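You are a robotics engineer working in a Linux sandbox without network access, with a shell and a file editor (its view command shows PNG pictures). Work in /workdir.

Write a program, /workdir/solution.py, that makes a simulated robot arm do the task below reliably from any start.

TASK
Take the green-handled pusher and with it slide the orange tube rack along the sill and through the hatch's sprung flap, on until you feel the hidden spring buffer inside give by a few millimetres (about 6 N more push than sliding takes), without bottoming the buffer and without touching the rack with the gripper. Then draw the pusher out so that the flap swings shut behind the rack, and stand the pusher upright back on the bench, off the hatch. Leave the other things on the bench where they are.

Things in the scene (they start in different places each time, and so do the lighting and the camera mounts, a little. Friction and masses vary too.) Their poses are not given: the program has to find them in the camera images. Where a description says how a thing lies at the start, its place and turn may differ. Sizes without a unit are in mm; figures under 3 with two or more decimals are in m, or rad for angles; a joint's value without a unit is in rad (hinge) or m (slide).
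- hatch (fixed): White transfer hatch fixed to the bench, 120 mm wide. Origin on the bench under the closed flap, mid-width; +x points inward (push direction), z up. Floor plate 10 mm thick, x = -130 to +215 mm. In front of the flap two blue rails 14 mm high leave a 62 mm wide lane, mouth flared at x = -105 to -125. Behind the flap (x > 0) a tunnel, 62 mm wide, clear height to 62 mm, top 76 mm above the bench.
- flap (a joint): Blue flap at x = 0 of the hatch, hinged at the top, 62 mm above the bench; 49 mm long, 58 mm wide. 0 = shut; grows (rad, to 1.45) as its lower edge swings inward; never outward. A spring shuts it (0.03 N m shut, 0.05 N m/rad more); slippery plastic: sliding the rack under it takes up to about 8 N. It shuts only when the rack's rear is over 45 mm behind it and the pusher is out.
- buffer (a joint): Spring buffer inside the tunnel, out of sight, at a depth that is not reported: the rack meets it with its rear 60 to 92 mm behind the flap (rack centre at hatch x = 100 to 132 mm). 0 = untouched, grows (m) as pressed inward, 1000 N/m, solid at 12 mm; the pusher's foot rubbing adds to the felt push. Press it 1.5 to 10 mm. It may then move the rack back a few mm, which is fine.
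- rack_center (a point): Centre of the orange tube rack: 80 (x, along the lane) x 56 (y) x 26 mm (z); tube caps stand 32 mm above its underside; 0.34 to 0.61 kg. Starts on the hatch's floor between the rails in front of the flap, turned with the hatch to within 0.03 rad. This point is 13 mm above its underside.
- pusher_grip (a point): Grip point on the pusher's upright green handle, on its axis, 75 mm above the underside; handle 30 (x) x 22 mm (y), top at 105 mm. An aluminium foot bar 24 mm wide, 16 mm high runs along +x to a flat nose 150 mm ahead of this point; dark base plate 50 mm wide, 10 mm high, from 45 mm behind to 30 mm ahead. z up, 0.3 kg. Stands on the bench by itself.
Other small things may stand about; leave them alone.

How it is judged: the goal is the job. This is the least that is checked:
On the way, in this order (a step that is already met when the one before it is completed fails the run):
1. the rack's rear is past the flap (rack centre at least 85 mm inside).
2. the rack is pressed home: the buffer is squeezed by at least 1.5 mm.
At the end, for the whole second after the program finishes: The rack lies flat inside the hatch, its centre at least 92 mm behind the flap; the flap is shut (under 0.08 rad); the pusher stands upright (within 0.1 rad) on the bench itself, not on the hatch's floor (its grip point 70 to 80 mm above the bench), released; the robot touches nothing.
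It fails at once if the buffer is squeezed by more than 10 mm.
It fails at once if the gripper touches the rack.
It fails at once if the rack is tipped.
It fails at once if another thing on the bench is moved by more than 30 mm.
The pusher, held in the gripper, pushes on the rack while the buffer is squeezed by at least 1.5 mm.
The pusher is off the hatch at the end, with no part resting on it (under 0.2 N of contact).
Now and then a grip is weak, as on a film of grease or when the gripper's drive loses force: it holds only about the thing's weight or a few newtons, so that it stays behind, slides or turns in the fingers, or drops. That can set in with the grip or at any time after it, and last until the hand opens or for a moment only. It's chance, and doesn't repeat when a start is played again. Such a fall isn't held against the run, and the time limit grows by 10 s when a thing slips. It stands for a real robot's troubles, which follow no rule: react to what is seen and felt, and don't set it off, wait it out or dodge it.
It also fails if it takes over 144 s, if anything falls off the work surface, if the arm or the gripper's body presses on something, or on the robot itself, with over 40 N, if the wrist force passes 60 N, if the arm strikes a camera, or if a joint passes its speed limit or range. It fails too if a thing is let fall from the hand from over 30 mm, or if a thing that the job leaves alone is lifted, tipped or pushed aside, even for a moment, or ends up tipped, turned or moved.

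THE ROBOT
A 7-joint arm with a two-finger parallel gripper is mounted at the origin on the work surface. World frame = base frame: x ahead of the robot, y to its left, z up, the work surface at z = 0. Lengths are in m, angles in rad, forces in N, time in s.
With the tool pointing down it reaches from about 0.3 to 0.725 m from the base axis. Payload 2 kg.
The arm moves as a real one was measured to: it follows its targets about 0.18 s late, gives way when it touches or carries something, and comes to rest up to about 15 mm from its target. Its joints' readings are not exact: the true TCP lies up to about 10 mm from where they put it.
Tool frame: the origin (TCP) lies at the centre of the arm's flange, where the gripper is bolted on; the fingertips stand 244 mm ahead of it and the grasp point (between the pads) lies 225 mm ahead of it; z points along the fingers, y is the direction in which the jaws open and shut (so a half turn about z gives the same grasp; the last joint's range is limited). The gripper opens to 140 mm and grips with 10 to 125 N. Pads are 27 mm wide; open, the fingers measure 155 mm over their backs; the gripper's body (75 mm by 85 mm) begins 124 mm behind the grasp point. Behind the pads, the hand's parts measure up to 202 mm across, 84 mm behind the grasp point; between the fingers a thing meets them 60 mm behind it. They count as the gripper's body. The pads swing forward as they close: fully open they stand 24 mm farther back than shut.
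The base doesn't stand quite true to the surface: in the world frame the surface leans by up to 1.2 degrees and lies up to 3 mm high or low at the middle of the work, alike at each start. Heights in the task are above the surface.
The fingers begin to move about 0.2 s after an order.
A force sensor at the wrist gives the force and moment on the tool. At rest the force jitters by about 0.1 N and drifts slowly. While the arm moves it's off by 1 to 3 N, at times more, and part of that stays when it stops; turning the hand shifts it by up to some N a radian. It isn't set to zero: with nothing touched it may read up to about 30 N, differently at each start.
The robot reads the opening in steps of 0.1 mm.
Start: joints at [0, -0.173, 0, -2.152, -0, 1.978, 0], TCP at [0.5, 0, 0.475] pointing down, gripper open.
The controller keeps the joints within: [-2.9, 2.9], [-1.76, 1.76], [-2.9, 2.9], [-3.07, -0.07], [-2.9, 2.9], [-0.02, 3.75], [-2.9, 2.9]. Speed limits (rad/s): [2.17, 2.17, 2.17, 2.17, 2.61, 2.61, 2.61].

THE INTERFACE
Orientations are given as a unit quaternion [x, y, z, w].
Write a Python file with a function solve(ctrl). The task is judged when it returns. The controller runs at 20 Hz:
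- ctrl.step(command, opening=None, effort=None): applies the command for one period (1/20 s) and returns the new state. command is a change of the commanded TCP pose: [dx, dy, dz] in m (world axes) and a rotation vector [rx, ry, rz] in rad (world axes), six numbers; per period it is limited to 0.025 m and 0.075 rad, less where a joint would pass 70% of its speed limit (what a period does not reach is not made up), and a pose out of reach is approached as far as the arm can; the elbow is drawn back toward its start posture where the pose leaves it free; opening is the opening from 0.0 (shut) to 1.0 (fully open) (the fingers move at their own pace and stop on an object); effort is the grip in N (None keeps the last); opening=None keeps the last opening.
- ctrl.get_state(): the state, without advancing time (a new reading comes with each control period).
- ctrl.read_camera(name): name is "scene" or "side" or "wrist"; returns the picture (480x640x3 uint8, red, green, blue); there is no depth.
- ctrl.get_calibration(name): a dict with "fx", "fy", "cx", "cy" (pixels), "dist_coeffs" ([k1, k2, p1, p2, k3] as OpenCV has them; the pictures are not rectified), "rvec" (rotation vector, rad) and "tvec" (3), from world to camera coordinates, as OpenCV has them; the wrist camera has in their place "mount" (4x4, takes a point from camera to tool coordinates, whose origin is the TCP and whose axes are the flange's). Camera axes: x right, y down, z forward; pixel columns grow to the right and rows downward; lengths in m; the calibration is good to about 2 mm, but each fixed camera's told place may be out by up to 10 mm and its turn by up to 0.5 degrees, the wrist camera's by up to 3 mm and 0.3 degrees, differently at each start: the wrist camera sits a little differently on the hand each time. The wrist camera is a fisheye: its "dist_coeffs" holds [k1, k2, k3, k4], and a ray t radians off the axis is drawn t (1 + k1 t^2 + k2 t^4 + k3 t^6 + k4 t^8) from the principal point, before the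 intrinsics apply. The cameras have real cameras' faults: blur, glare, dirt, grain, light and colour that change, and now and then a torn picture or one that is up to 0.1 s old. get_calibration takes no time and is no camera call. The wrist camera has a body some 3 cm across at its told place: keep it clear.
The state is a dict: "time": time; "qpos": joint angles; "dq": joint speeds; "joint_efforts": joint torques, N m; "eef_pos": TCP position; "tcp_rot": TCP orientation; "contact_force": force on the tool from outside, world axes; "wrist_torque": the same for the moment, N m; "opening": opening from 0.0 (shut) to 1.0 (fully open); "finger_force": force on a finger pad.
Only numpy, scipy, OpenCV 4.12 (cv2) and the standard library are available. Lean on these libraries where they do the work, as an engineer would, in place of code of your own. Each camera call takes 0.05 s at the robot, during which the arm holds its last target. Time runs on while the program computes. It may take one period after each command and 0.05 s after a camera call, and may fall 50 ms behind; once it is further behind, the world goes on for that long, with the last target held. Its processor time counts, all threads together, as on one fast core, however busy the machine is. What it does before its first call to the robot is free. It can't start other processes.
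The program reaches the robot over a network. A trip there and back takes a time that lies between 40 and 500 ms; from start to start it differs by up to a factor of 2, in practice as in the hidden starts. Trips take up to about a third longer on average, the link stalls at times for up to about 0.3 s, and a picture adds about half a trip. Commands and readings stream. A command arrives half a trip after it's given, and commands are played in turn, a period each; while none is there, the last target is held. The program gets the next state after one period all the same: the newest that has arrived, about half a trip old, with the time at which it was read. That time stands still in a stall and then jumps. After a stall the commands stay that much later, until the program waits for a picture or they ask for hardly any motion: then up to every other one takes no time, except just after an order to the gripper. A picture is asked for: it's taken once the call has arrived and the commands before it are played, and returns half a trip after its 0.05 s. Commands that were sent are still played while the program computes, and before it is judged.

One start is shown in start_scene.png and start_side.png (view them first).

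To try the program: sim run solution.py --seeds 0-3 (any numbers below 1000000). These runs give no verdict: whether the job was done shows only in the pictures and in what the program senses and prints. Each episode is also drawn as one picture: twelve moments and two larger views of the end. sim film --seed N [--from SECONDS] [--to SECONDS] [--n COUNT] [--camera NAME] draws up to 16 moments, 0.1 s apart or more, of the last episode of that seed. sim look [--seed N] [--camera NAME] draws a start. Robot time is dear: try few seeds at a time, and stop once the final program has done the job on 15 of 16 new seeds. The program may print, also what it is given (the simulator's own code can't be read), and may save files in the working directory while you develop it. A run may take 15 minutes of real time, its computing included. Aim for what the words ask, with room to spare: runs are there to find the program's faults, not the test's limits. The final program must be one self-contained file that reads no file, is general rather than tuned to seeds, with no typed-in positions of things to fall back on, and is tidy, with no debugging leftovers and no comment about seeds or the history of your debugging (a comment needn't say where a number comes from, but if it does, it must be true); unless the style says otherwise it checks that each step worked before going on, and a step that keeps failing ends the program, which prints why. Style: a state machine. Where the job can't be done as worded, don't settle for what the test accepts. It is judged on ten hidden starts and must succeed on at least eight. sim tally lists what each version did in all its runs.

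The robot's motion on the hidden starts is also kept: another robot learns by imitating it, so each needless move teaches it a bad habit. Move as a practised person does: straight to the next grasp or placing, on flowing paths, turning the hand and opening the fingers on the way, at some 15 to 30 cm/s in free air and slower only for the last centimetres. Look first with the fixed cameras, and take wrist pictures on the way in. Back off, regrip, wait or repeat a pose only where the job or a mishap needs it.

View /workdir/start_scene.png

View /workdir/start_side.png

```bash
cd /workdir; ls -la; sim --help; sim run --help; sim look --help; sim film --help; nproc; python3 -c "import cv2,scipy,numpy;print(cv2.__version__,scipy.__version__,numpy.__version__)"; python3 -c "import matplotlib"
```

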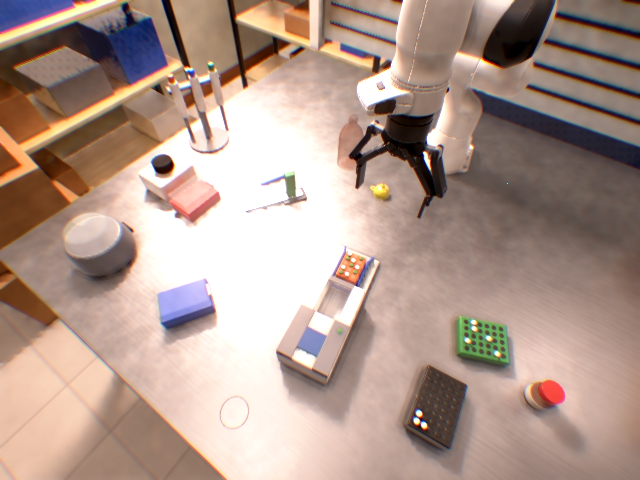

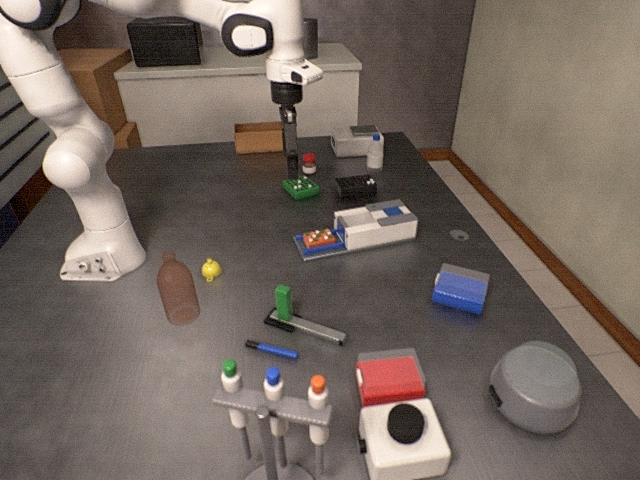

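```text
total 944
drwxr-xr-x  3 agent agent   4096 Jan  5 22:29 .
drwxr-xr-x 23 root  root    4096 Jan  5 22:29 ..
drwxr-xr-x  2 agent agent   4096 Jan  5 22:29 pics
-rw-r--r--  1 agent agent 368532 Jan  1  1970 start_scene.png
-rw-r--r--  1 agent agent 583315 Jan  1  1970 start_side.png
usage: sim [-h] {run,look,film,tally} ...

positional arguments:
  {run,look,film,tally}

options:
  -h, --help            show this help message and exit
usage: sim run [-h] [--seeds SEEDS] [--film] program

positional arguments:
  program

options:
  -h, --help     show this help message and exit
  --seeds SEEDS
  --film
usage: sim look [-h] [--seed SEED] [--camera CAMERA]

options:
  -h, --help       show this help message and exit
  --seed SEED
  --camera CAMERA
usage: sim film [-h] [--seed SEED] [--from START] [--to STOP] [--n N]
                [--camera CAMERA]

options:
  -h, --help       show this help message and exit
  --seed SEED
  --from START
  --to STOP
  --n N
  --camera CAMERA
4
4.12.0 1.16.1 2.3.5
Traceback (most recent call last):
  File "<string>", line 1, in <module>
    import matplotlib
ModuleNotFoundError: No module named 'matplotlib'
```

```bash
cd /workdir; time sim look --seed 1; sim look --seed 1 --camera wrist; sim look --seed 2 --camera side; ls -la pics; sim tally
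```

```text
picture: /workdir/pics/look_1.png
picture: /workdir/pics/look_2.png
picture: /workdir/pics/look_3.png
total 1068
drwxr-xr-x 2 agent agent   4096 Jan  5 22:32 .
drwxr-xr-x 3 agent agent   4096 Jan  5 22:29 ..
-rw-r--r-- 1 agent agent 361756 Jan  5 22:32 look_1.png
-rw-r--r-- 1 agent agent 319880 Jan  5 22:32 look_2.png
-rw-r--r-- 1 agent agent 396156 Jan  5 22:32 look_3.png
no runs yet

real	0m2.186s
user	0m0.026s
sys	0m0.000s
```

View /workdir/pics/look_1.png

View /workdir/pics/look_2.png

View /workdir/pics/look_3.png

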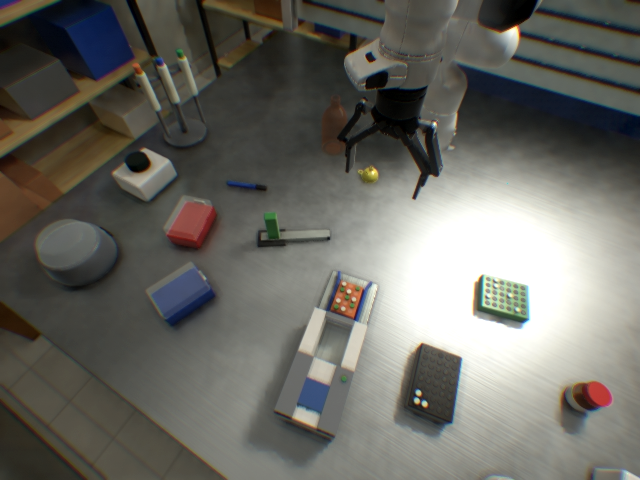

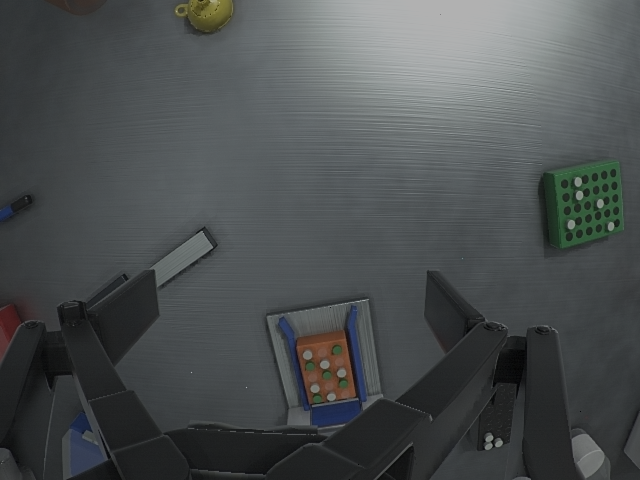

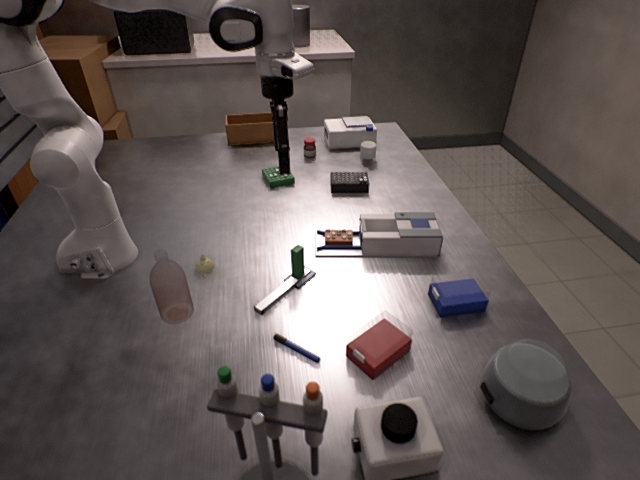

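```bash
cd /workdir; mkdir -p data; cat > grab.py <<'E'
import pickle, time, os, numpy as np
def solve(ctrl):
    d={'state':ctrl.get_state()}
    for n in ('scene','side','wrist'):
        d['cal_'+n]=ctrl.get_calibration(n)
        d[n]=ctrl.read_camera(n); print(n, ctrl.get_state()['time'])
    k=len([f for f in os.listdir('/workdir/data') if f.startswith('start')])
    pickle.dump(d,open('/workdir/data/start_%d_%d.pkl'%(k,int(d['scene'].sum())%1000),'wb'))
    np.set_printoptions(precision=4,suppress=True)
    print({k:v for k,v in d.items() if k not in ('scene','side','wrist')})
E
time sim run grab.py --seeds 0-1; ls data pics
```

```text
seed 0: ran (3.53 s)
  peaks (forces smoothed over 0.04 s; joint_speed as a share of its limit): {'wrist_N': 0.05, 'joint_speed': 0.0}
  printed:
    scene 0.5083
    side 1.2167
    wrist 1.9917
    {'state': {'time': 0.0, 'qpos': array([-0.    , -0.174 ,  0.    , -2.1506, -0.    ,  1.9781,  0.    ]), 'dq': array([-0.002 , -0.0006, -0.0015,  0.0006,  0.0009,  0.003 ,  0.0004]), 'joint_efforts': array([ -0.2322, -24.8689,  -0.4306,  23.7577,   0.6567,   2.5445,
             0.1398]), 'eef_pos': array([0.5001, 0.    , 0.4759]), 'tcp_rot': array([ 1.    , -0.    ,  0.0007,  0.    ]), 'contact_force': array([  5.7691,  11.1548, -18.6885]), 'wrist_torque': array([ 0.1889, -0.1542, -0.035 ]), 'finger_force': 0.0, 'opening': 1.0}, 'cal_scene': {'fx': 330.26666666666665, 'fy': 330.26666666666665, 'cx': 319.5, 'cy': 239.5, 'dist_coeffs': array([-0.0033,  0.0014,  0.    ,  0.    ,  0.    ]), 'rvec': array([ 1.2937,  2.4431, -0.7023]), 'tvec': array([ 0.3992, -0.3131,  1.1504])}, 'cal_side': {'fx': 431.4, 'fy': 430.9333333333333, 'cx': 329.1466666666667, 'cy': 240.1, 'dist_coeffs': array([-0.0546,  0.0641,  0.0003, -0.    , -0.0207]), 'rvec': array([ 2.1572, -0.1741,  0.0759]), 'tvec': array([-0.6   ,  0.0536,  1.1985])}, 'cal_wrist': {'fx': 419.3, 'fy': 419.0, 'cx': 319.5, 'cy': 239.5, 'dist_coeffs': array([-0.012,  0.   ,  0.   ,  0.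   ]), 'mount': array([[-0.0003,  0.9768,  0.2143, -0.0711],
           [-1.    , -0.0001, -0.001 , -0.0129],
           [-0.0009, -0.2143,  0.9768,  0.0203],
           [ 0.    ,  0.    ,  0.    ,  1.    ]])}}
seed 1: ran (3.43 s)
  peaks (forces smoothed over 0.04 s; joint_speed as a share of its limit): {'wrist_N': 0.05, 'joint_speed': 0.0}
  printed:
    scene 0.475
    side 1.15
    wrist 1.8917
    {'state': {'time': 0.0, 'qpos': array([ 0.    , -0.174 ,  0.    , -2.1507,  0.    ,  1.9781, -0.    ]), 'dq': array([-0.0018,  0.0001,  0.002 ,  0.0021,  0.0011,  0.0016,  0.001 ]), 'joint_efforts': array([ -0.2312, -24.8616,  -0.4271,  23.7665,   0.6633,   2.5473,
             0.1397]), 'eef_pos': array([0.5001, 0.    , 0.4759]), 'tcp_rot': array([ 1.    ,  0.    ,  0.0007, -0.    ]), 'contact_force': array([  1.6795, -10.5868,  -4.8178]), 'wrist_torque': array([-0.0326,  0.0625, -0.1597]), 'finger_force': 0.0, 'opening': 1.0}, 'cal_scene': {'fx': 330.26666666666665, 'fy': 330.26666666666665, 'cx': 319.5, 'cy': 239.5, 'dist_coeffs': array([-0.0033,  0.0014,  0.    ,  0.    ,  0.    ]), 'rvec': array([ 1.3628,  2.3905, -0.6978]), 'tvec': array([ 0.3708, -0.3434,  1.1248])}, 'cal_side': {'fx': 431.4, 'fy': 430.9333333333333, 'cx': 329.1466666666667, 'cy': 240.1, 'dist_coeffs': array([-0.0546,  0.0641,  0.0003, -0.    , -0.0207]), 'rvec': array([ 2.1691, -0.2143,  0.0557]), 'tvec': array([-0.596 ,  0.0769,  1.1964])}, 'cal_wrist': {'fx': 419.3, 'fy': 419.0, 'cx': 319.5, 'cy': 239.5, 'dist_coeffs': array([-0.012,  0.   ,  0.   ,  0.   ]), 'mount': array([[-0.0003,  0.9768,  0.2143, -0.0711],
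           [-1.    , -0.0001, -0.001 , -0.0129],
           [-0.0009, -0.2143,  0.9768,  0.0203],
           [ 0.    ,  0.    ,  0.    ,  1.    ]])}}
2 run
data:
start_0_564.pkl
start_1_964.pkl

pics:
look_1.png
look_2.png
look_3.png

real	0m4.552s
user	0m0.026s
sys	0m0.005s
```

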